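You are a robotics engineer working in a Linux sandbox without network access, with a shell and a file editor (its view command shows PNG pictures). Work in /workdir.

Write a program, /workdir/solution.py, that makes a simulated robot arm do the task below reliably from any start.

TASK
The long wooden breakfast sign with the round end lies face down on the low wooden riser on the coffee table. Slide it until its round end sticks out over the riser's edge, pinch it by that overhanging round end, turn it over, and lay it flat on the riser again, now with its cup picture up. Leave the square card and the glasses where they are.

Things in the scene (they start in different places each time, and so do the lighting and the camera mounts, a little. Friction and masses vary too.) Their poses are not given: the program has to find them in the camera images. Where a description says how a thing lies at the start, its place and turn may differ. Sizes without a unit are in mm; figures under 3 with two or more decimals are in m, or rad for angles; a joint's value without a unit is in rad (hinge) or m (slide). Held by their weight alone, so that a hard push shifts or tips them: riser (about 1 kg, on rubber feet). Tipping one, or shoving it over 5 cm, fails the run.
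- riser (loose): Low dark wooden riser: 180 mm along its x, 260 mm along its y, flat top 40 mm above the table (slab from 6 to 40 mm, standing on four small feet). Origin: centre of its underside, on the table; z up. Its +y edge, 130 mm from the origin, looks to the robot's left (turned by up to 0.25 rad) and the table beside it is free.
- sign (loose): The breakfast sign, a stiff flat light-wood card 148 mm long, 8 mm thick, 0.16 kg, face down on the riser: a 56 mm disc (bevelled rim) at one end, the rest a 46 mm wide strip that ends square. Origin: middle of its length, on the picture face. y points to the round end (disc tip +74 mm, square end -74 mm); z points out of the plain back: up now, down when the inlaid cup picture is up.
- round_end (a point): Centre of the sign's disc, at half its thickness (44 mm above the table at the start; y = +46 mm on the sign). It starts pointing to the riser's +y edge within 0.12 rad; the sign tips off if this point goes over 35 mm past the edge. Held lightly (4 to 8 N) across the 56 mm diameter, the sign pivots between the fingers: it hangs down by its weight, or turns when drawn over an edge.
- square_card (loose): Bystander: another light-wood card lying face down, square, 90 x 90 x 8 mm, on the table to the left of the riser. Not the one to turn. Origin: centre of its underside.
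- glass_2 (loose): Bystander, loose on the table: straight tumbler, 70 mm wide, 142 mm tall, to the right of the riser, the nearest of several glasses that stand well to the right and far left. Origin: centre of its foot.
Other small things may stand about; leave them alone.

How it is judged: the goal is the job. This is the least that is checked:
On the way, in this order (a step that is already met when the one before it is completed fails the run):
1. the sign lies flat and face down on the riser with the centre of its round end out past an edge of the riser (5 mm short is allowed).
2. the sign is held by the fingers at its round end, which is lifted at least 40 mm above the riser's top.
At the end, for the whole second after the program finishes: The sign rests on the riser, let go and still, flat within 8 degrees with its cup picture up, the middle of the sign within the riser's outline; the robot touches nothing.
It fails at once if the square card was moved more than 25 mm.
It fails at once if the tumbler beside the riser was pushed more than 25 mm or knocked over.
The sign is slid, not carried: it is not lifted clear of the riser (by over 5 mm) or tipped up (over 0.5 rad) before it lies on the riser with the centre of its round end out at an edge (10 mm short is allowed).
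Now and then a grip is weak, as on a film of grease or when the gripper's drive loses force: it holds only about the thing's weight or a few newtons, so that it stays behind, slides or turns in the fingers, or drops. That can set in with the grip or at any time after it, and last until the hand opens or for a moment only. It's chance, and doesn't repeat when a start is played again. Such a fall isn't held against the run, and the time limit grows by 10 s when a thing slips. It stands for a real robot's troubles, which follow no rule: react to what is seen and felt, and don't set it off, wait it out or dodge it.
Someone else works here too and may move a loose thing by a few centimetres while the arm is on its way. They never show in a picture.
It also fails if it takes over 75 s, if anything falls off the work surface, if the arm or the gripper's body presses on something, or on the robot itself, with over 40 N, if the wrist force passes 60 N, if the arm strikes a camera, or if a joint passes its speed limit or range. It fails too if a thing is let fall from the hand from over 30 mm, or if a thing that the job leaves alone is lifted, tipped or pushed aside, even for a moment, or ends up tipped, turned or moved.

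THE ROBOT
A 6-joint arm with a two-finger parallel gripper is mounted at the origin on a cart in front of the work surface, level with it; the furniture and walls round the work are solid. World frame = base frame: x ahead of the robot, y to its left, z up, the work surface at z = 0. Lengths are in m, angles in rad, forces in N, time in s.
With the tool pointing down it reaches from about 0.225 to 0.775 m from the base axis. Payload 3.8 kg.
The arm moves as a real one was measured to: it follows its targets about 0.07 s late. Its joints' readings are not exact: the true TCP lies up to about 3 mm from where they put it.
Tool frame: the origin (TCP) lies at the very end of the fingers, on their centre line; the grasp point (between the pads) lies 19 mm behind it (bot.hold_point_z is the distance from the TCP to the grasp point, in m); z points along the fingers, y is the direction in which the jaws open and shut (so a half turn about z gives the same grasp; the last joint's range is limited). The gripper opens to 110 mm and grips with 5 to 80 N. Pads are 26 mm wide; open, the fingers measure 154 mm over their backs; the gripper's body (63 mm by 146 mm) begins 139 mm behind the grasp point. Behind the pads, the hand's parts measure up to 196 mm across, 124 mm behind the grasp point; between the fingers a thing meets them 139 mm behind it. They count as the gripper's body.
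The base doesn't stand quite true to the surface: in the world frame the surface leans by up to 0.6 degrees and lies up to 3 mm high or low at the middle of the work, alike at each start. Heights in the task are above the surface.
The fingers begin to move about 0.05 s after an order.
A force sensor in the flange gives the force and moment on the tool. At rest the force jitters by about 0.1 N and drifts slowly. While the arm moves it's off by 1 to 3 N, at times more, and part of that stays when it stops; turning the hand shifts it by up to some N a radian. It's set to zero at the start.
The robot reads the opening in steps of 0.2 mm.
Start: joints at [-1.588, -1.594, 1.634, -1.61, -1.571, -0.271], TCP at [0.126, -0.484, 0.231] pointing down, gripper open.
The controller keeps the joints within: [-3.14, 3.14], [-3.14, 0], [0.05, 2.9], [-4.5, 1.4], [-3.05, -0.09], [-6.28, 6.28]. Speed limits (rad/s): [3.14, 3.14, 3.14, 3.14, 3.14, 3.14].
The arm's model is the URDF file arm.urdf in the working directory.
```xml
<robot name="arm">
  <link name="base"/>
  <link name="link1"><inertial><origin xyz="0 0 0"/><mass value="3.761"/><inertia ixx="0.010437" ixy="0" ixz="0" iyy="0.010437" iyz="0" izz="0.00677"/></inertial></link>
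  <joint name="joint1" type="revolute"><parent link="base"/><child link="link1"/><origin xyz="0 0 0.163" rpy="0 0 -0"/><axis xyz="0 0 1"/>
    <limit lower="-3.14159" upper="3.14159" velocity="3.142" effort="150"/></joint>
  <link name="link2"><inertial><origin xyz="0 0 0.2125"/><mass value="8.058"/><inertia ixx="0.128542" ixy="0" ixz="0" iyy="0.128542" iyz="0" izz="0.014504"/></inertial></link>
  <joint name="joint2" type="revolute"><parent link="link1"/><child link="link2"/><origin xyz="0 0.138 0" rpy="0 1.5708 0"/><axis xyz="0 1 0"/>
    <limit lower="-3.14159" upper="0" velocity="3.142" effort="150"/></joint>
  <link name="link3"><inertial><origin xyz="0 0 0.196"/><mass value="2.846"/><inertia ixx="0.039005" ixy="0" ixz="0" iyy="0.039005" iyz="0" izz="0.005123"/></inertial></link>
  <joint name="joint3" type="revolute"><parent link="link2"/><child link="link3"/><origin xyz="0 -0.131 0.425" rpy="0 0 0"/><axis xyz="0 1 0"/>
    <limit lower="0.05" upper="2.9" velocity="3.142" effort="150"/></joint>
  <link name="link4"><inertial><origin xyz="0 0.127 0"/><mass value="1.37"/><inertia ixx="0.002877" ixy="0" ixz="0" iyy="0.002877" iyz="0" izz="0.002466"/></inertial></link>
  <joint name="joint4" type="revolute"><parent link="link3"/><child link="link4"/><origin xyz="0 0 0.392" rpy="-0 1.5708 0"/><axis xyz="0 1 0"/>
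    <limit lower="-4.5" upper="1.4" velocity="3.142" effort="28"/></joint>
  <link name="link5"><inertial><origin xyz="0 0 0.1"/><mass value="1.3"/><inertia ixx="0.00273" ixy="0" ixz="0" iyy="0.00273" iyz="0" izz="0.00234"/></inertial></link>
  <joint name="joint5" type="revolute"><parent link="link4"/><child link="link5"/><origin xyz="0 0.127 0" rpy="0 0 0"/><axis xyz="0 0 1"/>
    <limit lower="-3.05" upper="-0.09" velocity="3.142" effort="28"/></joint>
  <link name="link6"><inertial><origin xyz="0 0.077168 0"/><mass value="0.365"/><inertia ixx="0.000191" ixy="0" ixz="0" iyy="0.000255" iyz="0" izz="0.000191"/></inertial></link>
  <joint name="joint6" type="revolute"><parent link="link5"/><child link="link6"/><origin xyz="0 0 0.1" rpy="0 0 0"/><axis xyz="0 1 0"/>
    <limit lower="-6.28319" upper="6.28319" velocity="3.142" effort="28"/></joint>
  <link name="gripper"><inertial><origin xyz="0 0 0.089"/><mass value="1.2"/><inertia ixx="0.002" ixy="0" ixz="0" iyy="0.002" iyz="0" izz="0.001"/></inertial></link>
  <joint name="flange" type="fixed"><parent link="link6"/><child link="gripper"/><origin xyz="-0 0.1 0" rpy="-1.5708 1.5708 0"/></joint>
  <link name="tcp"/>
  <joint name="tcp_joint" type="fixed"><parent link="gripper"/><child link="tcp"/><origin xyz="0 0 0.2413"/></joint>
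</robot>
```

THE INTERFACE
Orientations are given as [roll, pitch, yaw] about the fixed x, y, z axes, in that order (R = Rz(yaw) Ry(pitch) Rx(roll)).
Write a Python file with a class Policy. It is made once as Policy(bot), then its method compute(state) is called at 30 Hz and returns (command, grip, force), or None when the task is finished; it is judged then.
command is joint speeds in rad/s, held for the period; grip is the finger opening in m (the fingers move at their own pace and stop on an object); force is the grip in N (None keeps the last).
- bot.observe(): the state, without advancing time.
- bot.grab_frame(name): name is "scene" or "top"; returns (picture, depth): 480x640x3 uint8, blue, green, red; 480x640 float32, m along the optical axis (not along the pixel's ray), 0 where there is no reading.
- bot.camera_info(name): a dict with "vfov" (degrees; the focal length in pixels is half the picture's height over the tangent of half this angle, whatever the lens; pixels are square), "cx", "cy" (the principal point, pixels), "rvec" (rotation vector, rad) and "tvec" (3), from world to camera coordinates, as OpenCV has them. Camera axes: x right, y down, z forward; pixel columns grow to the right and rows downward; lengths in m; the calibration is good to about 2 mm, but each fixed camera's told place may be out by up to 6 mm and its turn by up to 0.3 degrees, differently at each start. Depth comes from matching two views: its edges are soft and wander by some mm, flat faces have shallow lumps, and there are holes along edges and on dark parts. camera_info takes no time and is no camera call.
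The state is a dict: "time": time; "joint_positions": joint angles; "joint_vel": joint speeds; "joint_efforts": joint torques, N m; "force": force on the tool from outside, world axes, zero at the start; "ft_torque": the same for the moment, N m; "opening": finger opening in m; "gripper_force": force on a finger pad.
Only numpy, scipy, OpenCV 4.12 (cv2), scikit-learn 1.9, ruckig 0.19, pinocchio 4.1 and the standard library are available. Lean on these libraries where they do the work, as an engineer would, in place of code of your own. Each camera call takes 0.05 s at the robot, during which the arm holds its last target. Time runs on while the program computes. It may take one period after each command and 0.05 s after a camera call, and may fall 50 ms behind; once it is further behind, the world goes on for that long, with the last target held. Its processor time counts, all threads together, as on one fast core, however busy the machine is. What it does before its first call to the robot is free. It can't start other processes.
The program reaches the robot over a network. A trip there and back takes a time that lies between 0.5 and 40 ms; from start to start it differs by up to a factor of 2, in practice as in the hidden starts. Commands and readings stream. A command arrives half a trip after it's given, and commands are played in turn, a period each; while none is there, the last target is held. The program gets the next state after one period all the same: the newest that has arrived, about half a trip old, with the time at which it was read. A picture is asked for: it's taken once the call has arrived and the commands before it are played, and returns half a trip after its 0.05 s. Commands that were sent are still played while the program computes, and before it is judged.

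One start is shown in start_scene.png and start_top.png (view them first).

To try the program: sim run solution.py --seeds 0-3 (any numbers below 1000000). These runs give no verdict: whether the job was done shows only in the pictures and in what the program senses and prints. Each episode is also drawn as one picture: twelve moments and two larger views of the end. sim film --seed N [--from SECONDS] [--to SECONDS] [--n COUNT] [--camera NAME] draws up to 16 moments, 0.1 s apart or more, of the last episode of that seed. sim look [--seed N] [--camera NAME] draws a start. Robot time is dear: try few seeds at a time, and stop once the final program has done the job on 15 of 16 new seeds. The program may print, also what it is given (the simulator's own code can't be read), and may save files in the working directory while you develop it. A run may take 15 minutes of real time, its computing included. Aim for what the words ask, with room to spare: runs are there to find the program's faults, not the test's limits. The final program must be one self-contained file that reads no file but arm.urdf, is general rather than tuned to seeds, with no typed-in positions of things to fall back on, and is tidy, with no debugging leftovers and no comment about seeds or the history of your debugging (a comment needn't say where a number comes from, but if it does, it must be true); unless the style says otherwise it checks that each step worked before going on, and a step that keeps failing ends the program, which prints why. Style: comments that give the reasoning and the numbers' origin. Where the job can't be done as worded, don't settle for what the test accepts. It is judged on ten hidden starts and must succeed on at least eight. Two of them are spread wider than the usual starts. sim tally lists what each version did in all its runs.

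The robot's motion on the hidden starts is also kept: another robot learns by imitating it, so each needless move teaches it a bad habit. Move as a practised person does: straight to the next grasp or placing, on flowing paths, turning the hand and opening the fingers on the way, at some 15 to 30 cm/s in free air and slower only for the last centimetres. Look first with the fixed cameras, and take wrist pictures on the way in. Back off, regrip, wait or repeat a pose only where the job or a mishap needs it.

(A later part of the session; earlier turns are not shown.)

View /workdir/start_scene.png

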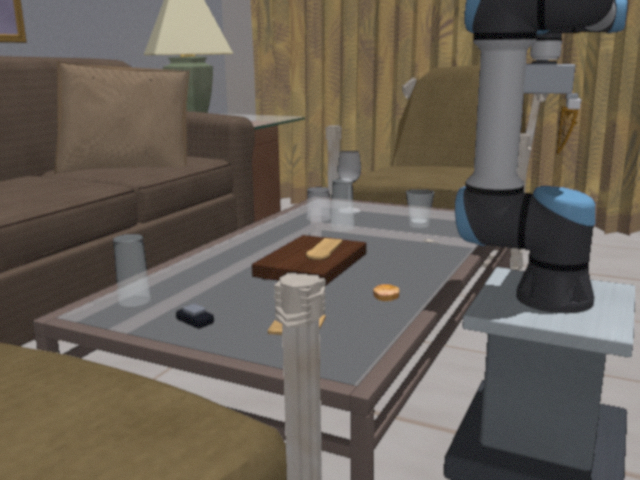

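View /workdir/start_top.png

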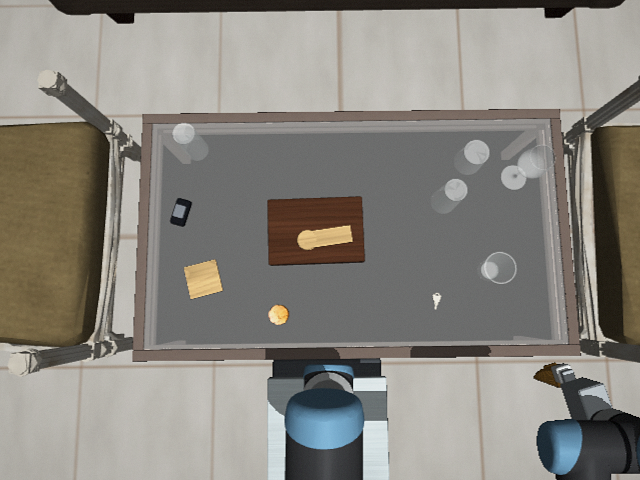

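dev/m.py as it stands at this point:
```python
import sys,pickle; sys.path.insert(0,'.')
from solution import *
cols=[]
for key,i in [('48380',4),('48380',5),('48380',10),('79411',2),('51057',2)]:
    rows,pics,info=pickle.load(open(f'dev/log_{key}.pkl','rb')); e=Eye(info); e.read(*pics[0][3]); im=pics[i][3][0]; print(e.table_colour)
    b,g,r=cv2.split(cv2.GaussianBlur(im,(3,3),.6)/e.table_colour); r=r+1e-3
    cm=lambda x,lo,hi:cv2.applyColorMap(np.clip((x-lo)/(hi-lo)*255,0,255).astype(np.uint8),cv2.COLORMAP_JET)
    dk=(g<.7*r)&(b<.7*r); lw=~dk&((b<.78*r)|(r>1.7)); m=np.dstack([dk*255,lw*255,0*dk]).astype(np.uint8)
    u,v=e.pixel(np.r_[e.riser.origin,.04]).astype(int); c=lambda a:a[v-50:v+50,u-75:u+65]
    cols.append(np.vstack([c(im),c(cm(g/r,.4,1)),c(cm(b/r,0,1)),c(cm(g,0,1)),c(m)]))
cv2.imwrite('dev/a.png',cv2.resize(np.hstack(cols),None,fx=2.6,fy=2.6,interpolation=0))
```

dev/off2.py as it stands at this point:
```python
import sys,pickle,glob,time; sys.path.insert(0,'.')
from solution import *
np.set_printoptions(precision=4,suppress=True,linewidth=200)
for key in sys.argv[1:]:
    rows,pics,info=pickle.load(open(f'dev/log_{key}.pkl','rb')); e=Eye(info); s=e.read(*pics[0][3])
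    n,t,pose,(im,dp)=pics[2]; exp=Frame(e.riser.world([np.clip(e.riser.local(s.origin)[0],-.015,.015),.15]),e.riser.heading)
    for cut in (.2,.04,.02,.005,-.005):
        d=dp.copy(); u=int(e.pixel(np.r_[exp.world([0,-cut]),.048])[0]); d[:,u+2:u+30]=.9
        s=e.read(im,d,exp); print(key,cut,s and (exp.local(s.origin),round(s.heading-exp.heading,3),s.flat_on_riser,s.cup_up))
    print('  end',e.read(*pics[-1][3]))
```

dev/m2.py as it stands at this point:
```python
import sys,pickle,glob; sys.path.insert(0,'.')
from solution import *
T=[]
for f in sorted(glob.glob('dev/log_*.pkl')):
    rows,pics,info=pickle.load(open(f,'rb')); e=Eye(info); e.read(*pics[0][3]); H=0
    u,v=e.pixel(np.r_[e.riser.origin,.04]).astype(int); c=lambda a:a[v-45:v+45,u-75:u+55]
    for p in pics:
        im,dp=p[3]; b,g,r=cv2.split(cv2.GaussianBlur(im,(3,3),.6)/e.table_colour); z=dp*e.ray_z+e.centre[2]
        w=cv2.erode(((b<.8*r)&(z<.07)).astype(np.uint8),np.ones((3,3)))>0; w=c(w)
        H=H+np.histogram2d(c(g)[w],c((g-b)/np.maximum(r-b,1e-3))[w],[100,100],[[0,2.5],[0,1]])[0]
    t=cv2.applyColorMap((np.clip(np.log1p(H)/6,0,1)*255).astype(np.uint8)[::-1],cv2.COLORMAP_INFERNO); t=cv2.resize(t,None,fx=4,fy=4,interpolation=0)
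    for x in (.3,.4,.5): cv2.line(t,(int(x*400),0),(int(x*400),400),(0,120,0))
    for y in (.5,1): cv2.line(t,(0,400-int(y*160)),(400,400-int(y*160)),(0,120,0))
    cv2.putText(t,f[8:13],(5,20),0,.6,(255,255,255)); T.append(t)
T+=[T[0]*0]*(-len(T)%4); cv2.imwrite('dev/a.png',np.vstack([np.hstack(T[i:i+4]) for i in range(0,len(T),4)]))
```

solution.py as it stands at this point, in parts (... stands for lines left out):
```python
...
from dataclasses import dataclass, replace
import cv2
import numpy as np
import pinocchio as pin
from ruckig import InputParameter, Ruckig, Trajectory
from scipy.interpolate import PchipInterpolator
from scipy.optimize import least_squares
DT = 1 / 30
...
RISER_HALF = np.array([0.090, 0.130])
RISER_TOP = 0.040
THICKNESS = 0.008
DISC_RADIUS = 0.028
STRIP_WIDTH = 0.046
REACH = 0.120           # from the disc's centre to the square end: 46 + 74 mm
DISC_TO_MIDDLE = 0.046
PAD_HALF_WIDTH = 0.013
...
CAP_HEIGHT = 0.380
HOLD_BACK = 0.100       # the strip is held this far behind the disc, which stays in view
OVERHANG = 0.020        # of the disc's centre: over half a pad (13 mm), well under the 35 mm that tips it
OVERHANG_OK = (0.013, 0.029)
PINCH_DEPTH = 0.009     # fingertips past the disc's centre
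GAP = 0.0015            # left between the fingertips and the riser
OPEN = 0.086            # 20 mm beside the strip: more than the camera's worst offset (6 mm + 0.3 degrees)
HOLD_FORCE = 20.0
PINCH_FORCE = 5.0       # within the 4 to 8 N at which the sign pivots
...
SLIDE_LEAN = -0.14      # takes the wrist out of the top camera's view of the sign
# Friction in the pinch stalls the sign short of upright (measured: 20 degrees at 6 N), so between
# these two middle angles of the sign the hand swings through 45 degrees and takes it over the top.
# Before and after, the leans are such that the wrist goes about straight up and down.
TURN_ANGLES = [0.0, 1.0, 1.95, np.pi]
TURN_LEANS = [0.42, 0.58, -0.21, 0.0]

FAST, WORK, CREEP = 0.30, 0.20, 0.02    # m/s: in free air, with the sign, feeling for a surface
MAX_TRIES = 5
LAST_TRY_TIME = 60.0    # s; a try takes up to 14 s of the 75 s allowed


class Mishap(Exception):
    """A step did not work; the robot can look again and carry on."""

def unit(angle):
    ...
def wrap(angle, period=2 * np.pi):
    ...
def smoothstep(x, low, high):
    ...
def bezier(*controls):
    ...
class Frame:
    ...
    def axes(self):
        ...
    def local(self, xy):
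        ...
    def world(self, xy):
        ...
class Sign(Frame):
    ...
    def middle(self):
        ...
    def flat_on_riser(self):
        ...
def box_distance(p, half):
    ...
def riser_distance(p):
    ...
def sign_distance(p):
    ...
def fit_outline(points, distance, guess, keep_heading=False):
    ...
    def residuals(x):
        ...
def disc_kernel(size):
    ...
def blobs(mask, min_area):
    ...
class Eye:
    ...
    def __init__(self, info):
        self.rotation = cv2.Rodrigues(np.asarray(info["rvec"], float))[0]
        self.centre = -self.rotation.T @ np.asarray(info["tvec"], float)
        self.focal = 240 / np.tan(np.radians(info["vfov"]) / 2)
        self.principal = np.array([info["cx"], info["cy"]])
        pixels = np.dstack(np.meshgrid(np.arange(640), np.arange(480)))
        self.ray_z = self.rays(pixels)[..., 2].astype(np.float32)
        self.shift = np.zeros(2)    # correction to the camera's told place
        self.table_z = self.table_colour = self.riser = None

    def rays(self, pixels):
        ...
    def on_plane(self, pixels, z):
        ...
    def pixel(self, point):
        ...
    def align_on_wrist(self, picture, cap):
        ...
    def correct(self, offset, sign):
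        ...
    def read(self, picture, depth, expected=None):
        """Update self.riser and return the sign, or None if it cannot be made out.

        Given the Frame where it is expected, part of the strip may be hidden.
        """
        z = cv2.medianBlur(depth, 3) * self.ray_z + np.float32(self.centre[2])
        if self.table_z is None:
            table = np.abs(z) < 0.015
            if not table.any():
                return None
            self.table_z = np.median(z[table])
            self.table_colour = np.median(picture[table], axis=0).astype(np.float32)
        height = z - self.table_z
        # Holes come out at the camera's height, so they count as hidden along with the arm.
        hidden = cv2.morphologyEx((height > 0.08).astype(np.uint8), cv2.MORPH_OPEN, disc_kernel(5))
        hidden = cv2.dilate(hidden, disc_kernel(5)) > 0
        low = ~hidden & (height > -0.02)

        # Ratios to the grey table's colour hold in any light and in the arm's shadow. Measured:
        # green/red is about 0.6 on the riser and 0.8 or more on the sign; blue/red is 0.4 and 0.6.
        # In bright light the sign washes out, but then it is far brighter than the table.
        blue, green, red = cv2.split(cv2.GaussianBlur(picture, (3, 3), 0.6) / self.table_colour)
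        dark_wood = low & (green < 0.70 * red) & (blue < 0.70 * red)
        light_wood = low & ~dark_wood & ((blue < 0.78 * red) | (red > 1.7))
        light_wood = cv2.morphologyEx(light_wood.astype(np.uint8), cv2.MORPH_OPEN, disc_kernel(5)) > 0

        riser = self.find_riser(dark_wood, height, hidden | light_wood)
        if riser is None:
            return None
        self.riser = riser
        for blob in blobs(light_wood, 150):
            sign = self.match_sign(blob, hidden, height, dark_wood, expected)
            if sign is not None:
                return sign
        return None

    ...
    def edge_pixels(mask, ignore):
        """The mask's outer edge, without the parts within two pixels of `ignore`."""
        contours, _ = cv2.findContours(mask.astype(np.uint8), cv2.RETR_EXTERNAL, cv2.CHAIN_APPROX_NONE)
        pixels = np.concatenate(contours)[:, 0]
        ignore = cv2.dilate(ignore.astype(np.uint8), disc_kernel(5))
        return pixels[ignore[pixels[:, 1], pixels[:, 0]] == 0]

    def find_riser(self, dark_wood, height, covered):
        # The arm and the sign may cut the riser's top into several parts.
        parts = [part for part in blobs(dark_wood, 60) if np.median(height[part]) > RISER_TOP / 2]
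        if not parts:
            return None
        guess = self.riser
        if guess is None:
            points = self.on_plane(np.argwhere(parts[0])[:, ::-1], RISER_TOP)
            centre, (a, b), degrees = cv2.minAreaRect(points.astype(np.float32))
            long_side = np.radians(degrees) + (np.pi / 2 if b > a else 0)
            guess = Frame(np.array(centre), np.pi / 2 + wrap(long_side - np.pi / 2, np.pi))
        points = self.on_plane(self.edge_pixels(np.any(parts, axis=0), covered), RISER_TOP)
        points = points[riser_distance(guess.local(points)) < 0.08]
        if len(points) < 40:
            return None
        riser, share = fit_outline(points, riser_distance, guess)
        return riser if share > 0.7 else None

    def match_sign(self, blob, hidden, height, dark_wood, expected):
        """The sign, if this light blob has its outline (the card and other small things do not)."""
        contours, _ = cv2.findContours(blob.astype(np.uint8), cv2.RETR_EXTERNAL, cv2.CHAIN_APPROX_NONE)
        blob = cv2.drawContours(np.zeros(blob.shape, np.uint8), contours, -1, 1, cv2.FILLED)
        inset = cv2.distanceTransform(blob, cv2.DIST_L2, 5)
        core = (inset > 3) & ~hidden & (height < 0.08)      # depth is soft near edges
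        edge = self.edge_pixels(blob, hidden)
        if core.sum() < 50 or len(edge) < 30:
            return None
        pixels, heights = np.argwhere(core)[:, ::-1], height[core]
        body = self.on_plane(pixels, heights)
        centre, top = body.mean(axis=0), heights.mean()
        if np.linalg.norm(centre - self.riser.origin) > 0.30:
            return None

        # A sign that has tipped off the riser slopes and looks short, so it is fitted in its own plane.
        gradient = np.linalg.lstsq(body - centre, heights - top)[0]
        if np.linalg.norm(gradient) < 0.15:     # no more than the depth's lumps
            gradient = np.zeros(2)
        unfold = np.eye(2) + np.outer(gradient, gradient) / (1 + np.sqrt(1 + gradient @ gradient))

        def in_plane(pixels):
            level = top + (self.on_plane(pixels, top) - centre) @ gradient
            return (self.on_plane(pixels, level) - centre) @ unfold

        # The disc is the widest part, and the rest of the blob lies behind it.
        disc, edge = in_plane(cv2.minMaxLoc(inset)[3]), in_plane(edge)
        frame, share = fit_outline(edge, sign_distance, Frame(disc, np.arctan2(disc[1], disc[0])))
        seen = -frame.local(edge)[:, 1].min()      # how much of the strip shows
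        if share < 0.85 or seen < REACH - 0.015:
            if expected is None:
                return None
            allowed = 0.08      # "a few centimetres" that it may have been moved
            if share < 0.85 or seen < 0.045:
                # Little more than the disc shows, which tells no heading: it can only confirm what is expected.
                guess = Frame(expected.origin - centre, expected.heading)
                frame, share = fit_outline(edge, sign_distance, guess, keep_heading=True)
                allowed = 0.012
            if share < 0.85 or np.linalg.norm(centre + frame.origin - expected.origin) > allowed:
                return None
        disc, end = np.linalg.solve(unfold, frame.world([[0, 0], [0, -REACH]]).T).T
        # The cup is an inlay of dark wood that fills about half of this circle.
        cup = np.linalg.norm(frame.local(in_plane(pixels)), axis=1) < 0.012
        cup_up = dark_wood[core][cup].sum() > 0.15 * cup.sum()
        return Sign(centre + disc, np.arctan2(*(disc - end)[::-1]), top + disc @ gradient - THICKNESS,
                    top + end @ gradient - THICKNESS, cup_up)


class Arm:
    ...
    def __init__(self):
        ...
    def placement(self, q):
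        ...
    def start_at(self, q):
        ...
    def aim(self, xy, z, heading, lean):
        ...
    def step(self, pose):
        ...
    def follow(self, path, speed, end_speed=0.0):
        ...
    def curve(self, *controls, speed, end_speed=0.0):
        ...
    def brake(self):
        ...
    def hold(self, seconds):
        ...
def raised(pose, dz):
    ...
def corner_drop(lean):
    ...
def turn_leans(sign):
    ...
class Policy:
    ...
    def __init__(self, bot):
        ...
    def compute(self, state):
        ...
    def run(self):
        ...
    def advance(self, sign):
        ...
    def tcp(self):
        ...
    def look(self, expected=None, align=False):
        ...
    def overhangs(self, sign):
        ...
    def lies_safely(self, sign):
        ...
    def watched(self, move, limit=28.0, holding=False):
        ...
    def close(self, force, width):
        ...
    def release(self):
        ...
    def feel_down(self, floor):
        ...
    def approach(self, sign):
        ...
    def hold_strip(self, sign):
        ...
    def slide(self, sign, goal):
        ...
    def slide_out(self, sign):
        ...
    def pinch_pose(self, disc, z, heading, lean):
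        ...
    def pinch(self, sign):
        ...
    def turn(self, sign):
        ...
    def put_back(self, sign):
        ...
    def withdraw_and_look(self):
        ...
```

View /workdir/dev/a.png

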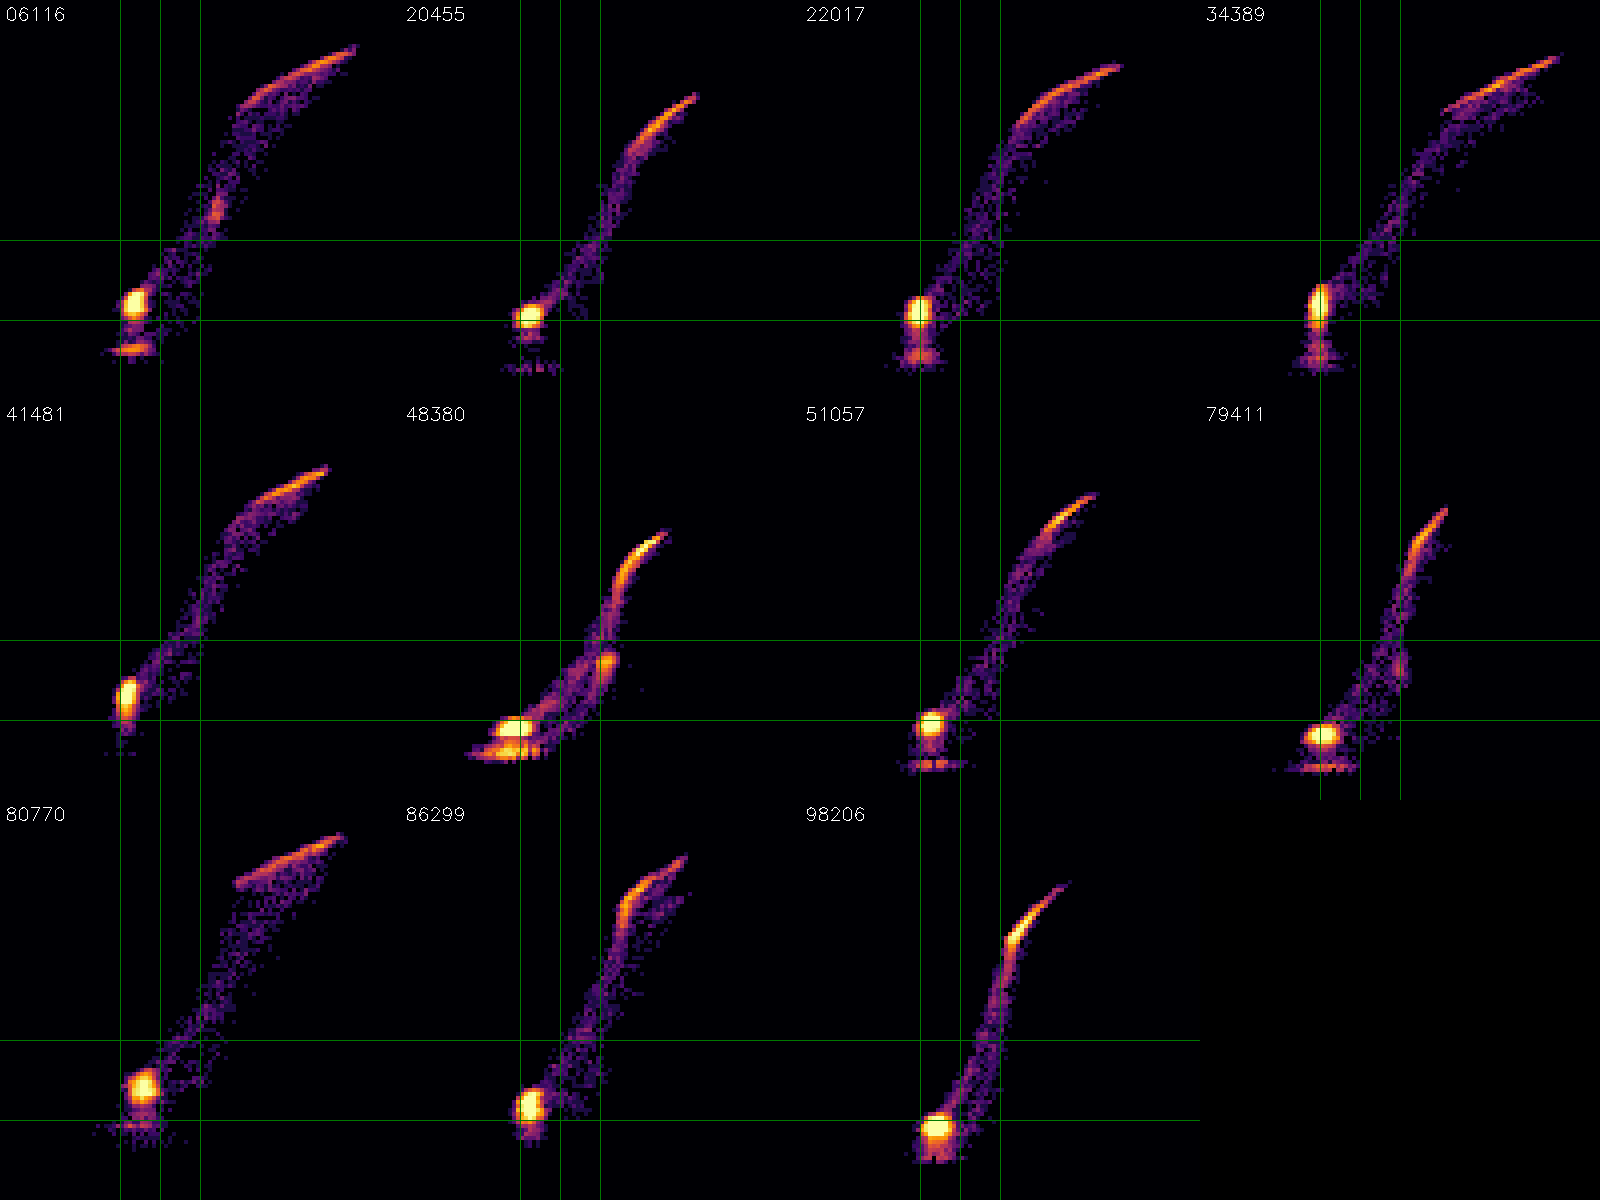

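```bash
cd /workdir; python - <<'E'
s=open('solution.py').read()
i=s.index("        # Ratios to the grey table's"); j=s.index("        light_wood = cv2.morphologyEx")
s=s[:i]+'''        # Colours are taken relative to the grey table's. The woods differ in (G - B) / (R - B), which
        # neither the arm's shadow nor a grey sheen changes: measured 0.25 to 0.39 on the riser, 0.48 or
        # more on the sign. In bright light the sign washes out, but is then far brighter than the table.
        blue, green, red = cv2.split(cv2.GaussianBlur(picture, (3, 3), 0.6) / self.table_colour)
        wood = low & ((blue < 0.8 * red) | (red > 1.7))
        light_wood = wood & (((green - blue > 0.44 * (red - blue)) & (green > 0.4)) | (red > 1.7))
        dark_wood = wood & ~light_wood
'''+s[j:]
s=s.replace("MAX_TRIES = 5","MAX_TRIES = 6")
open('solution.py','w').write(s)
E
cat > dev/off3.py <<'E'
import sys,pickle,glob,time; sys.path.insert(0,'.')
from solution import *
for f in sorted(glob.glob('dev/log_*.pkl')):
    rows,pics,info=pickle.load(open(f,'rb')); e=Eye(info); o=[]
    for i,(n,t,pose,fr) in enumerate(pics):
        exp=None
        if pose[2]<.1:
            h=np.pi/2+wrap(pose[3]-np.pi/2,np.pi); exp=Frame(pose[:2]+unit(h)*(.1 if pose[2]<.06 else .125),h)
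        s=e.read(*fr,exp); o.append('None' if s is None else '%d,%d,%.2f%s%s'%(*np.round(e.riser.local(s.origin)*1000),wrap(s.heading-e.riser.heading),'C'*int(s.cup_up),'!'*(not s.flat_on_riser)))
    print(f[8:13],*o,sep='  ')
E
python dev/off3.py
```

```text
06116  -21,29,-0.10  -21,29,-0.11  -15,149,0.04  -9,-74,-3.10C
20455  -20,31,-0.08  -19,31,-0.08  -15,150,0.04  -2,-75,-3.06C
22017  10,54,0.10  10,55,0.10  12,150,0.01  None
34389  26,29,-0.02  26,29,-0.02  17,151,0.01  17,-74,-3.12C
41481  11,28,-0.08  12,29,-0.08  12,149,0.02  15,-75,-3.12C
48380  -2,16,0.09  -3,17,0.08  None  -2,76,0.05  -2,77,0.04  -1,150,0.01  -1,150,0.02  0,145,0.01  0,95,-0.02  1,95,-0.03  1,150,0.02  0,150,0.03
51057  12,45,-0.10  12,46,-0.10  12,149,0.05  28,-74,-3.05C
79411  -9,31,-0.02  -10,31,-0.02  -10,150,0.05  7,-75,-3.02C
80770  33,41,-0.04  33,42,-0.05  16,149,-0.00  19,-74,-3.11C
86299  -15,53,0.08  -15,53,0.08  -15,150,0.00  -16,150,0.04  -1,-73,-3.07C
98206  -16,55,-0.09  -16,56,-0.10  -14,187,0.00  -16,223,0.03!  2,44,-0.01  2,45,-0.01  2,149,-0.00  0,21,0.04
```

```bash
cd /workdir; cat > dev/m.py <<'E'
import sys,pickle,glob; sys.path.insert(0,'.')
from solution import *
cols=[]
for f in sorted(glob.glob('dev/log_*.pkl')):
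    rows,pics,info=pickle.load(open(f,'rb')); e=Eye(info); e.read(*pics[0][3]); im=pics[-1][3][0]
    b,g,r=cv2.split(cv2.GaussianBlur(im,(3,3),.6)/e.table_colour); r=r+1e-3
    cm=lambda x,lo,hi:cv2.applyColorMap(np.clip((x-lo)/(hi-lo)*255,0,255).astype(np.uint8),cv2.COLORMAP_JET)
    w=(b<.8*r)|(r>1.7); lw=w&(((g-b>.44*(r-b))&(g>.4))|(r>1.7)); m=np.dstack([(w&~lw)*255,lw*100,cv2.morphologyEx(lw.astype(np.uint8),cv2.MORPH_OPEN,disc_kernel(5))*255]).astype(np.uint8)
    u,v=e.pixel(np.r_[e.riser.world([0,-.06]),.04]).astype(int); c=lambda a:a[v-22:v+22,u-25:u+25]
    cols.append(np.vstack([c(im),c(cm((g-b)/(r-b),.2,.7)),c(cm(g,0,2)),c(m)]))
cv2.imwrite('dev/a.png',cv2.resize(np.hstack(cols),None,fx=3.5,fy=3.5,interpolation=0))
E
python dev/m.py
```

View /workdir/dev/a.png

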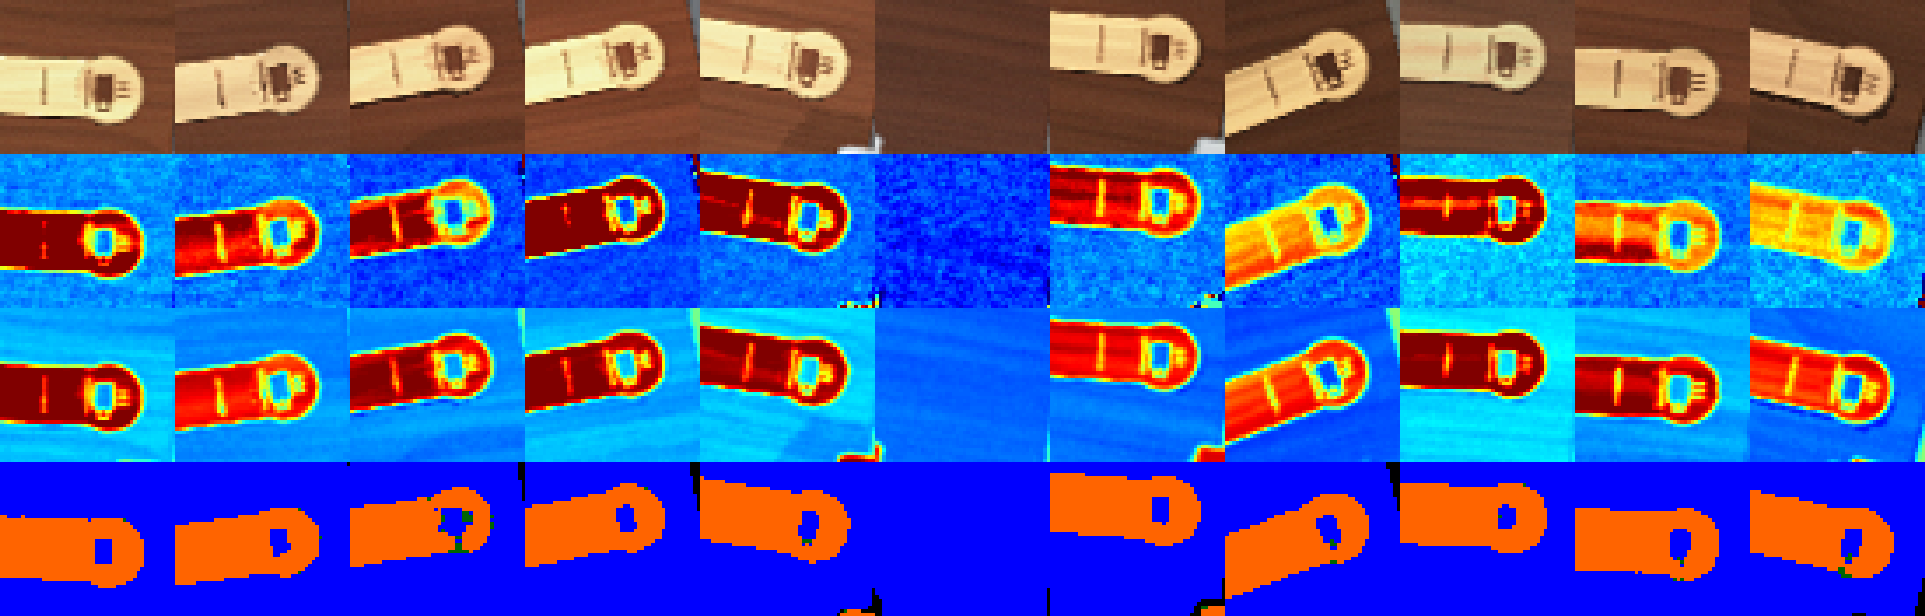

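```bash
cd /workdir; python - <<'E'
s=open('solution.py').read()
def rep(a,b):
    global s
    assert s.count(a)==1,a
    s=s.replace(a,b)
def between(a,b,new):
    global s
    i=s.index(a); j=s.index(b,i); s=s[:i]+new+s[j:]
between("        # Colours are taken relative","        for blob in blobs(light_wood",'''        # Colours are taken relative to the grey table's. The woods differ in this hue, which neither the
        # arm's shadow nor a grey sheen changes: measured about 0.32 on the riser, 0.5 or more on the sign.
        # In bright light the sign washes out, but it is then far brighter than the table.
        blue, green, red = cv2.split(cv2.GaussianBlur(picture, (3, 3), 0.6) / self.table_colour)
        hue = (green - blue) / np.maximum(red - blue, 0.02)
        wood = low & ((blue < 0.8 * red) | (red > 1.7))
        light_wood = wood & (((hue > self.riser_hue + 0.11) & (green > 0.4)) | (red > 1.7))
        dark_wood = wood & ~light_wood
        # Drop specks, bridge the picture's dark lines, then drop thin fringes.
        light_wood = cv2.medianBlur(light_wood.astype(np.uint8), 3)
        light_wood = cv2.morphologyEx(light_wood, cv2.MORPH_CLOSE, disc_kernel(7))
        light_wood = cv2.morphologyEx(light_wood, cv2.MORPH_OPEN, disc_kernel(5)) > 0

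        # The arm and the sign may cut the riser's top into several parts.
        parts = [part for part in blobs(dark_wood, 60) if np.median(height[part]) > RISER_TOP / 2]
        riser = self.match_riser(parts, hidden | light_wood) if parts else None
        if riser is None:
            return None
        self.riser, self.riser_hue = riser, np.median(hue[parts[0]])
''')
between("    def find_riser","        guess = self.riser",'''    def match_riser(self, parts, covered):
''')
rep("        self.table_z = self.table_colour = self.riser = None\n","        self.table_z = self.table_colour = self.riser = None\n        self.riser_hue = 0.36       # the highest measured; replaced once the riser has been seen\n")
rep('''        # The disc is the widest part, and the rest of the blob lies behind it.
''','''        # The disc should be the widest part, but it is only 10 mm wider: the other end is tried too.
''')
rep('''        frame, share = fit_outline(edge, sign_distance, Frame(disc, np.arctan2(disc[1], disc[0])))
''','''        fits = [fit_outline(edge, sign_distance, Frame(p, np.arctan2(p[1], p[0]))) for p in (disc, -disc)]
        frame, share = min(fits, key=lambda fit: np.abs(sign_distance(fit[0].local(edge))).mean())
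''')
open('solution.py','w').write(s)
E
python dev/off3.py; python dev/off2.py 86299 80770 | cut -c1-150; sed 's/^        cup_up = dark/        print(round(dark_wood[core][cup].mean(),2),round(share,2),end=" | ")\n&/' solution.py > /tmp/solution.py; sed 's#insert(0,.\..)#insert(0,"/tmp")#; s/print(f.*/print()/' dev/off3.py > /tmp/o.py; python /tmp/o.py
```

```text
06116  -21,28,-0.10  -21,28,-0.11  -15,149,0.03  -9,-74,-3.11C
20455  -20,31,-0.07  -19,31,-0.08  -15,150,0.04  -2,-75,-3.07C
22017  11,54,0.10  11,55,0.10  12,150,0.01  14,-74,-3.11C
34389  26,29,-0.02  26,30,-0.03  17,151,0.01  17,-74,-3.12C
41481  12,28,-0.08  12,29,-0.08  12,149,0.02  15,-75,-3.12C
48380  -2,16,0.08  -2,17,0.09  None  -2,76,0.04  -2,77,0.04  -1,149,0.02  -1,150,0.02  0,144,0.00  0,95,-0.02  1,95,-0.03  1,149,0.02  0,150,0.03
51057  12,45,-0.10  12,46,-0.10  12,149,0.05  28,-74,-3.05C
79411  -9,30,-0.02  -9,32,-0.03  -10,149,0.05  8,-75,-3.02C
80770  34,42,-0.04  33,42,-0.04  16,150,-0.00  19,-74,-3.11C
86299  -16,53,0.09  -15,53,0.08  -15,150,0.00  -16,150,0.04  -2,-73,-3.07C
98206  -17,56,-0.09  -16,56,-0.10  -14,187,0.00  -16,224,0.03!  2,44,-0.01  2,45,-0.01  2,149,-0.00  3,-73,-3.11C
86299 0.2 (array([0.0003, 0.0003]), np.float64(0.0), np.True_, np.False_)
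86299 0.04 (array([0.0001, 0.0002]), np.float64(0.0), np.True_, np.False_)
86299 0.02 (array([-0.0003,  0.0005]), np.float64(0.0), np.True_, np.False_)
86299 0.005 None
86299 -0.005 None
  end Sign(origin=array([0.5652, 0.0512]), heading=np.float64(-1.6350128852131613), disc_height=np.float64(0.041250755459070206), end_height=np.float6
80770 0.2 (array([ 0.0008, -0.0007]), np.float64(0.0), np.True_, np.False_)
80770 0.04 (array([ 0.0006, -0.0007]), np.float64(0.0), np.True_, np.False_)
80770 0.02 (array([ 0.0004, -0.0007]), np.float64(0.0), np.True_, np.False_)
80770 0.005 None
80770 -0.005 None
  end Sign(origin=array([ 0.6699, -0.0138]), heading=np.float64(-1.59781869680601), disc_height=np.float64(0.038640731394290924), end_height=np.float6
0.0 1.0 | 0.0 1.0 | 0.0 1.0 | 0.57 1.0 | 
0.0 1.0 | 0.0 1.0 | 0.0 1.0 | 0.59 1.0 | 
0.0 0.99 | 0.0 1.0 | 0.0 1.0 | 0.64 1.0 | 
0.0 1.0 | 0.0 1.0 | 0.0 1.0 | 0.56 1.0 | 
0.0 1.0 | 0.0 1.0 | 0.0 1.0 | 0.57 1.0 | 
0.0 0.99 | 0.0 1.0 | 0.0 1.0 | 0.0 1.0 | 0.0 1.0 | 0.0 1.0 | 0.0 1.0 | 0.0 1.0 | 0.0 1.0 | 0.0 1.0 | 0.0 1.0 | 
0.0 1.0 | 0.0 1.0 | 0.0 1.0 | 0.6 1.0 | 
0.0 0.99 | 0.0 1.0 | 0.0 1.0 | 0.59 1.0 | 
0.0 1.0 | 0.0 1.0 | 0.0 1.0 | 0.55 1.0 | 
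0.0 1.0 | 0.0 1.0 | 0.0 1.0 | 0.0 1.0 | 0.68 1.0 | 
0.0 0.99 | 0.0 1.0 | 0.0 1.0 | 0.0 1.0 | 0.0 1.0 | 0.0 1.0 | 0.0 1.0 | 0.68 1.0 |
```

```bash
cd /workdir; mk(){ (cat solution.py dev/log.py; echo "SCEN=$2"; cat dev/inj.py) > dev/$1.py; }
mk i1 "['moved',('up',.152),('down',.10)]"; sim run dev/i1.py --seeds 10 | cut -c1-200
python - <<'E'
import pickle,numpy as np
rows,_,_=pickle.load(open('dev/log_41481.pkl','rb'))
for a,b in zip(rows[::4],rows[4::4]): print('%.1f %-38s v=%.3f z=%.3f op=%.3f'%(a[1]['time'],a[0][-38:],np.linalg.norm(b[3]-a[3])/(b[1]['time']-a[1]['time']),a[3][2],a[1]['opening']))
E
```

```bash
cd /workdir; sed -n '/^class Policy/,$p' solution.py
```

```text
seed 10: ran (19.9 s)
  peaks (forces smoothed over 0.04 s; joint_speed as a share of its limit): {'wrist_N': 9.98, 'joint_speed': 0.29}
  printed:
     look 0.0 disc [ 0.5122 -0.0207] h 1.4765 inriser [-0.0023  0.0161] 0.0839 z [0.0402 0.0402] cup 0 hand [0.3414 0.4976] shift [0. 0.] surf 0.04
     look 2.7 disc [ 0.5133 -0.0199] h 1.4842 inriser [-0.0021  0.0165] 0.091 z [0.0407 0.0407] cup 0 hand [-0.0453  0.0916] shift [0.0009 0.0011] surf 0.04
     look 5.5 disc [0.5373 0.1109] h 1.4246 inriser [-0.0025  0.1498] 0.0307 z [0.0413 0.0413] cup 0 hand [0.0037 0.0994] shift [0.0013 0.0001] surf 0.0387
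    inject ('up', 0.152) 8.2
    Mishap at 8.7 s: the sign slipped out of the fingers.
     look 9.9 disc [0.5228 0.0508] h 1.3937 inriser [-0.0026  0.0882] 0.001 z [0.0403 0.0403] cup 0 hand [0.1552 0.1088] shift [-0.0024  0.0006] surf 0.0387
     look 11.2 disc [0.526  0.0501] h 1.3922 inriser [-0.0023  0.0887] 0.0006 z [0.0408 0.0408] cup 0 hand [0.0031 0.1248] shift [0.001  0.0001] surf 0.0387
     look 13.0 disc [0.5371 0.1104] h 1.4218 inriser [-0.0026  0.1494] 0.0272 z [0.0423 0.0423] cup 0 hand [0.0032 0.1   ] shift [ 0.0013 -0.0001] surf 0.0387
    inject ('down', 0.1) 16.7
    Mishap at 17.2 s: the sign slipped out of the fingers.
     look 18.5 disc [ 0.4981 -0.1216] h -1.7036 inriser [ 0.0031 -0.0857] -3.0993 z [0.0411 0.0411] cup 1 hand [-0.154  -0.0083] shift [-0.0018  0.0004] surf 0.0387
    Done: the sign lies on the riser with its cup up.
    log 48380
seed 10 drawn, picture: /workdir/pics/film_21_10.png
1 run
0.0 advance/approach/follow                v=0.001 z=0.231 op=0.110
0.2 advance/approach/follow                v=0.040 z=0.231 op=0.099
0.3 advance/approach/follow                v=0.135 z=0.231 op=0.087
0.5 advance/approach/follow                v=0.235 z=0.231 op=0.086
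0.6 advance/approach/follow                v=0.289 z=0.231 op=0.086
0.7 advance/approach/follow                v=0.293 z=0.231 op=0.086
0.9 advance/approach/follow                v=0.293 z=0.231 op=0.086
1.0 advance/approach/follow                v=0.293 z=0.231 op=0.086
1.1 advance/approach/follow                v=0.293 z=0.230 op=0.086
1.3 advance/approach/follow                v=0.293 z=0.229 op=0.086
1.4 advance/approach/follow                v=0.293 z=0.227 op=0.086
1.5 advance/approach/follow                v=0.293 z=0.225 op=0.086
1.7 advance/approach/follow                v=0.293 z=0.222 op=0.086
1.8 advance/approach/follow                v=0.293 z=0.217 op=0.086
1.9 advance/approach/follow                v=0.293 z=0.209 op=0.086
2.1 advance/approach/follow                v=0.293 z=0.197 op=0.086
2.2 advance/approach/follow                v=0.292 z=0.179 op=0.086
2.3 advance/approach/follow                v=0.272 z=0.152 op=0.086
2.5 advance/approach/follow                v=0.188 z=0.119 op=0.086
2.6 advance/approach/follow                v=0.068 z=0.094 op=0.086
2.8 advance/slide_out/hold_strip/watched   v=0.026 z=0.080 op=0.086
2.9 advance/slide_out/hold_strip/watched   v=0.088 z=0.079 op=0.086
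3.1 advance/slide_out/hold_strip/watched   v=0.119 z=0.074 op=0.086
3.2 advance/slide_out/hold_strip/watched   v=0.080 z=0.063 op=0.086
3.3 advance/slide_out/hold_strip/feel_down v=0.026 z=0.052 op=0.086
3.5 advance/slide_out/hold_strip/feel_down v=0.019 z=0.049 op=0.086
3.6 advance/slide_out/hold_strip/feel_down v=0.020 z=0.046 op=0.086
3.7 advance/slide_out/hold_strip/feel_down v=0.020 z=0.044 op=0.086
3.9 advance/slide_out/hold_strip/feel_down v=0.015 z=0.041 op=0.086
4.0 dvance/slide_out/hold_strip/close/hold v=0.017 z=0.039 op=0.086
4.1 dvance/slide_out/hold_strip/close/hold v=0.000 z=0.041 op=0.063
4.3 advance/slide_out/slide/watched        v=0.011 z=0.041 op=0.044
4.4 advance/slide_out/slide/watched        v=0.085 z=0.041 op=0.044
4.5 advance/slide_out/slide/watched        v=0.172 z=0.041 op=0.044
4.7 advance/slide_out/slide/watched        v=0.197 z=0.041 op=0.044
4.8 advance/slide_out/slide/watched        v=0.196 z=0.041 op=0.044
4.9 advance/slide_out/slide/watched        v=0.164 z=0.041 op=0.044
5.1 advance/slide_out/slide/watched        v=0.072 z=0.041 op=0.044
5.2 advance/slide_out/slide/hold           v=0.004 z=0.041 op=0.044
5.4 advance/slide_out/release/hold         v=0.002 z=0.041 op=0.044
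5.6 advance/pinch/watched                  v=0.009 z=0.041 op=0.066
5.7 advance/pinch/watched                  v=0.057 z=0.042 op=0.085
5.8 advance/pinch/watched                  v=0.121 z=0.047 op=0.086
6.0 advance/pinch/watched                  v=0.160 z=0.052 op=0.086
6.1 advance/pinch/watched                  v=0.161 z=0.056 op=0.086
6.2 advance/pinch/watched                  v=0.155 z=0.057 op=0.086
6.4 advance/pinch/watched                  v=0.126 z=0.055 op=0.086
6.5 advance/pinch/watched                  v=0.069 z=0.043 op=0.086
6.6 advance/pinch/close/hold               v=0.006 z=0.034 op=0.086
6.8 advance/pinch/close/hold               v=0.001 z=0.034 op=0.074
6.9 advance/turn/watched                   v=0.009 z=0.034 op=0.053
7.0 advance/turn/watched                   v=0.071 z=0.035 op=0.053
7.2 advance/turn/watched                   v=0.152 z=0.044 op=0.053
7.3 advance/turn/watched                   v=0.187 z=0.064 op=0.053
7.4 advance/turn/watched                   v=0.196 z=0.087 op=0.053
7.6 advance/turn/watched                   v=0.199 z=0.109 op=0.053
7.7 advance/turn/watched                   v=0.180 z=0.128 op=0.053
7.8 advance/turn/watched                   v=0.128 z=0.141 op=0.053
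8.0 advance/turn/watched                   v=0.098 z=0.147 op=0.053
8.1 advance/turn/watched                   v=0.088 z=0.150 op=0.053
8.2 advance/turn/watched                   v=0.087 z=0.152 op=0.053
8.4 advance/turn/watched                   v=0.092 z=0.153 op=0.053
8.5 advance/turn/watched                   v=0.110 z=0.152 op=0.053
8.6 advance/turn/watched                   v=0.163 z=0.150 op=0.053
8.8 advance/turn/watched                   v=0.194 z=0.145 op=0.053
8.9 advance/turn/watched                   v=0.197 z=0.133 op=0.053
9.0 advance/turn/watched                   v=0.190 z=0.114 op=0.053
9.2 advance/turn/watched                   v=0.170 z=0.091 op=0.053
9.3 advance/turn/watched                   v=0.102 z=0.068 op=0.053
9.4 advance/turn/watched                   v=0.044 z=0.055 op=0.053
9.6 advance/turn/watched                   v=0.037 z=0.049 op=0.053
9.7 advance/turn/watched                   v=0.030 z=0.044 op=0.053
9.8 withdraw_and_look/release/hold         v=0.005 z=0.040 op=0.053
10.0 withdraw_and_look/follow               v=0.005 z=0.039 op=0.065
10.1 withdraw_and_look/follow               v=0.061 z=0.040 op=0.085
10.2 withdraw_and_look/follow               v=0.162 z=0.048 op=0.086
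10.4 withdraw_and_look/follow               v=0.255 z=0.069 op=0.086
10.5 withdraw_and_look/follow               v=0.294 z=0.096 op=0.086
10.6 withdraw_and_look/follow               v=0.297 z=0.118 op=0.086
10.8 withdraw_and_look/follow               v=0.289 z=0.132 op=0.086
10.9 withdraw_and_look/follow               v=0.224 z=0.141 op=0.086
11.0 withdraw_and_look/follow               v=0.122 z=0.146 op=0.086
```

```text
class Policy:
    """Each step is a generator of joint speeds; compute() takes one value per period."""

    def __init__(self, bot):
        self.arm = Arm()
        self.bot = bot
        self.eye = Eye(bot.camera_info("top"))
        self.state = None
        self.grip, self.force = OPEN, HOLD_FORCE
        self.surface = RISER_TOP    # the riser's top, in the arm's own reckoning once it has been felt
        self.surface_felt = False
        self.retrying = False
        self.job = self.run()

    def compute(self, state):
        self.state = state
        speeds = next(self.job, None)
        return None if speeds is None else (speeds, self.grip, self.force)

    def run(self):
        self.arm.start_at(self.state["joint_positions"])
        sign = self.look() or self.look()
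        for _ in range(MAX_TRIES):
            if sign is None:
                print("Stopped: the sign cannot be made out in the top camera.")
                return
            if self.state["time"] > LAST_TRY_TIME:
                break
            try:
                yield from self.advance(sign)
            except Mishap as why:
                print(f"Mishap at {self.state['time']:.1f} s: {why}.")
            sign = yield from self.withdraw_and_look()
            if sign is not None and sign.cup_up and self.lies_safely(sign):
                print("Done: the sign lies on the riser with its cup up.")
                return
            self.retrying = True
        print("Stopped: out of tries or time, and the sign does not lie cup up on the riser.")

    def advance(self, sign):
        """Do what the way the sign lies calls for."""
        if not sign.flat_on_riser:
            yield from self.put_back(sign)
        elif sign.cup_up:
            sign = yield from self.hold_strip((yield from self.approach(sign)))
            riser = self.eye.riser
            heading = sign.heading + wrap(riser.heading - sign.heading, np.pi)
            yield from self.slide(sign, Frame(riser.origin + DISC_TO_MIDDLE * unit(heading), heading))
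        else:
            if not self.overhangs(sign):
                sign = yield from self.slide_out((yield from self.approach(sign)))
            yield from self.pinch(sign)
            yield from self.turn(sign)

    # Sensing

    def tcp(self):
        return self.arm.placement(self.state["joint_positions"]).translation

    def look(self, expected=None, align=False):
        picture, depth = self.bot.grab_frame("top")
        if align:
            self.eye.align_on_wrist(picture, self.arm.placement(self.arm.q).act(np.array([0, 0, -CAP_HEIGHT])))
        return self.eye.read(picture, depth, expected)

    def overhangs(self, sign):
        """Whether the disc is out over the +y edge, with the riser behind it to turn the sign on."""
        riser = self.eye.riser
        across, along = riser.local(sign.origin)
        landing = riser.local(sign.world([0, -2 * REACH]))
        return (OVERHANG_OK[0] < along - RISER_HALF[1] < OVERHANG_OK[1] and landing[1] < 0
                and max(abs(across), abs(landing[0])) < RISER_HALF[0] - DISC_RADIUS)

    def lies_safely(self, sign):
        """Flat on the riser, with its middle a disc's radius or more inside the outline."""
        return sign.flat_on_riser and riser_distance(self.eye.riser.local(sign.middle[None]))[0] < -DISC_RADIUS

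    def watched(self, move, limit=28.0, holding=False):
        """Run a move, but break off if the hand meets something or loses what it holds.

        The usual limit leaves room for the sensor's errors (up to 8 N with the hand turning) and for
        the 10 N or so at which a pinched sign that is pressed on the riser slides up the pads.
        """
        arm, resting = self.arm, self.state["force"].copy()
        for speeds in move:
            yield speeds
            if np.linalg.norm(self.state["force"] - resting) > limit:
                yield arm.step(arm.pose - 4 * arm.rate)     # the target is some 4 periods ahead of the reading
                raise Mishap("the hand ran into something")
            if holding and self.state["opening"] < 0.035:
                yield from arm.brake()
                raise Mishap("the sign slipped out of the fingers")

    def close(self, force, width):
        """Close on something `width` wide. The soft pads read up to 4 mm less than the true width."""
        self.grip, self.force = 0.0, force
        for _ in range(20):
            yield from self.arm.hold(DT)
            excess = self.state["opening"] - width
            if excess < -0.010 or (excess < 0.004 and self.state["gripper_force"] > 0.6 * force):
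                break
        if not -0.006 < excess < 0.004:
            raise Mishap(f"the fingers closed to {1000 * self.state['opening']:.0f} mm, not {1000 * width:.0f} mm")

    def release(self):
        self.grip = OPEN
        yield from self.arm.hold(0.1)

    def feel_down(self, floor):
        """Creep down until a fingertip touches; returns the TCP's height then, or None at `floor`."""
        arm, resting = self.arm, self.state["force"][2]
        while arm.pose[2] > floor:
            yield arm.step(raised(arm.pose, -CREEP * DT))
            # The pads feel a touch first, and free of the wrist sensor's errors.
            if self.state["gripper_force"] > 0.5 or self.state["force"][2] > resting + 6:
                return self.tcp()[2]
        return None

    # Steps

    def approach(self, sign):
        """Swing in behind the square end and look again, as things may have been moved meanwhile."""
        arm = self.arm
        over = arm.aim(sign.world([0, -HOLD_BACK - 0.025]), self.surface + 0.040, sign.heading, SLIDE_LEAN)
        # The curve keeps its height until it is over the riser, clear of the glasses.
        above = raised(over, max(arm.pose[2] - over[2], 0.03))
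        yield from arm.curve(0.3 * arm.pose + 0.7 * above, above, over, speed=FAST, end_speed=0.04)
        seen = self.look(sign, align=True)
        if seen is None and self.retrying:
            return sign     # lying askew, it may be under the arm; closing the fingers will tell
        if seen is None or not seen.flat_on_riser:
            raise Mishap("the sign is no longer where it was")
        return seen

    def hold_strip(self, sign):
        """Take the strip between the fingertips, which end just over the riser."""
        arm, drop = self.arm, corner_drop(SLIDE_LEAN)
        # Until it has been felt, the riser's height is unsure by 7 mm (table 3, its lean 1, arm 3).
        margin = GAP if self.surface_felt else 0.008
        low = arm.aim(sign.world([0, -HOLD_BACK]), self.surface + drop + margin, sign.heading, SLIDE_LEAN)
        above = raised(low, 0.018)
        yield from self.watched(arm.curve(above, above, low, speed=0.15, end_speed=0 if self.surface_felt else CREEP))
        surface = self.surface
        if not self.surface_felt:
            touch = yield from self.feel_down(RISER_TOP - 0.012)
            if touch is None:
                raise Mishap("no riser under the fingers")
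            surface = touch - drop
            yield arm.step(raised(arm.pose, touch + GAP - arm.pose[2]))
        yield from self.close(HOLD_FORCE, STRIP_WIDTH)
        # Only now is it sure that the fingers touched the riser and not the sign.
        self.surface, self.surface_felt = surface, True
        return sign

    def slide(self, sign, goal):
        """Slide the held sign to `goal`, its middle on a straight line."""
        arm = self.arm
        u = np.linspace(0, 1, 50)
        turn = wrap(goal.heading - sign.heading) * u
        lever = (HOLD_BACK - DISC_TO_MIDDLE) * unit(sign.heading + turn).T
        xy = np.outer(u, goal.world([0, -DISC_TO_MIDDLE]) - sign.middle) - lever + lever[0]
        yield from self.watched(arm.follow(arm.pose + np.c_[xy, 0 * u, turn, 0 * u], WORK), holding=True)
        yield from arm.hold(0.1)

    def slide_out(self, sign):
        """Slide the disc out over the edge. If the sign stays behind, take a fresh hold."""
        for _ in range(3):
            yield from self.hold_strip(sign)
            riser = self.eye.riser
            # On the way it is squared to the riser and brought near its centre line, for room to turn it.
            across = np.clip(riser.local(sign.origin)[0], -0.015, 0.015)
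            goal = Frame(riser.world([across, RISER_HALF[1] + OVERHANG]), riser.heading)
            yield from self.slide(sign, goal)
            sign = self.look(goal, align=True)
            if sign is None or not sign.flat_on_riser:
                raise Mishap("the sign did not come along to the edge")
            # The held strip is centred between the fingers, which shows what offset is left across it.
            offset = sign.local(self.arm.pose[:2])[0]
            if abs(offset) < 0.008:
                sign = self.eye.correct(offset * sign.axes[0], sign)
            yield from self.release()
            if self.overhangs(sign):
                return sign
            print(f"Mishap at {self.state['time']:.1f} s: the sign slipped in the fingers while sliding.")
        raise Mishap("the sign keeps slipping on the way to the edge")

    def pinch_pose(self, disc, z, heading, lean):
        """The pose with the disc's centre PINCH_DEPTH up the pads."""
        xy = disc - PINCH_DEPTH * np.sin(lean) * unit(heading)
        return self.arm.aim(xy, z - PINCH_DEPTH * np.cos(lean), heading, lean)

    def pinch(self, sign):
        """Move the open fingers along the sign and down round the disc, and close them lightly."""
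        arm = self.arm
        goal = self.pinch_pose(sign.origin, self.surface + THICKNESS / 2, sign.heading, turn_leans(sign)[0])
        above = raised(goal, 0.028)
        yield from self.watched(arm.curve(raised(arm.pose, 0.015), above, above, goal, speed=0.25))
        yield from self.close(PINCH_FORCE, 2 * DISC_RADIUS)

    def turn(self, sign):
        """Lead the disc on a half circle over the square end, and let go just above the riser."""
        angle = np.linspace(0, np.pi, 200)
        lean = PchipInterpolator(TURN_ANGLES, turn_leans(sign))(angle)
        # Rolling over its square end, the sign also advances by its thickness.
        forward = REACH * (np.cos(angle) - 1) - THICKNESS * smoothstep(angle, 1.0, 2.1)
        # From 125 degrees on the square end slides freely; giving way there ends nearer the riser's middle.
        forward += 0.025 * smoothstep(angle, 2.2, np.pi)
        # Over the top the square end is kept just off the riser, where it would hold the sign back.
        up = REACH * np.sin(angle) + THICKNESS / 2
        # The fingertips reach the riser first; the disc drops the last few millimetres.
        up += (PINCH_DEPTH + GAP - THICKNESS / 2) * smoothstep(angle, 2.2, np.pi)
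        path = np.array([self.pinch_pose(sign.world([0, f]), self.surface + z, sign.heading, a)
                         for f, z, a in zip(forward, up, lean)])
        # The last centimetre is slow, in case the sign has dropped and lies under the fingers.
        last = np.flatnonzero(path[:, 2] > path[-1, 2] + 0.010)[-1]
        yield from self.watched(self.arm.follow(path[:last + 1], WORK, end_speed=0.05), holding=True)
        yield from self.watched(self.arm.follow(path[last:], 0.05), limit=10.0)

    def put_back(self, sign):
        """Pick up a sign that has fallen off the riser and lay it on it again, the same side up."""
        arm, riser = self.arm, self.eye.riser
        slope = np.arctan2(sign.end_height - sign.disc_height, REACH)
        under = sign.disc_height + (sign.end_height - sign.disc_height) * DISC_TO_MIDDLE / REACH
        z = under + self.surface - RISER_TOP
        # Held at its middle, square to its face, the sign does not pivot.
        xy = sign.world([0, -DISC_TO_MIDDLE * np.cos(slope)])
        low = arm.aim(xy, z + 0.010, sign.heading, slope)
        above = raised(low, 0.08)
        yield from self.watched(arm.curve(above, above, low, speed=FAST, end_speed=CREEP))
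        touch = yield from self.feel_down(z - 0.003)
        if touch is not None:
            yield arm.step(raised(arm.pose, touch + GAP - arm.pose[2]))
        yield from self.close(2 * HOLD_FORCE, STRIP_WIDTH)
        # Face down, the round end must point to the +y edge; cup up, either way along the riser will do.
        turn = wrap(riser.heading - sign.heading, np.pi if sign.cup_up else 2 * np.pi)
        goal = np.r_[riser.origin, self.surface + 0.008, arm.pose[3] + turn, 0.0]
        up, above = raised(arm.pose, self.surface + 0.06 - arm.pose[2]), raised(goal, 0.03)
        yield from self.watched(arm.curve(up, up, above, above, goal, speed=WORK, end_speed=CREEP), holding=True)
        yield from arm.curve(raised(goal, GAP - 0.008), speed=CREEP)
        yield from arm.hold(0.1)

    def withdraw_and_look(self):
        """Let go and draw back towards the base until the top camera sees the whole sign."""
        arm, camera = self.arm, self.eye.centre
        yield from self.release()
        z = max(self.surface + 0.11, arm.pose[2] + 0.05)
        start = arm.pose.copy()
        for distance in (0.15, 0.26):
            # The wrist is much nearer the camera than the table is, so it hides a place farther out.
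            x = start[0] - distance
            x = min(x, camera[0] + (x - camera[0]) * (1 - (z + CAP_HEIGHT) / camera[2]))
            goal = np.r_[max(x, 0.28), start[1], z, start[3], 0.0]
            up = raised(arm.pose, max(0.0, z - 0.02 - arm.pose[2]))
            yield from arm.curve(up, goal, speed=FAST)
            sign = self.look()
            if sign is not None:
                return sign
        return None
```

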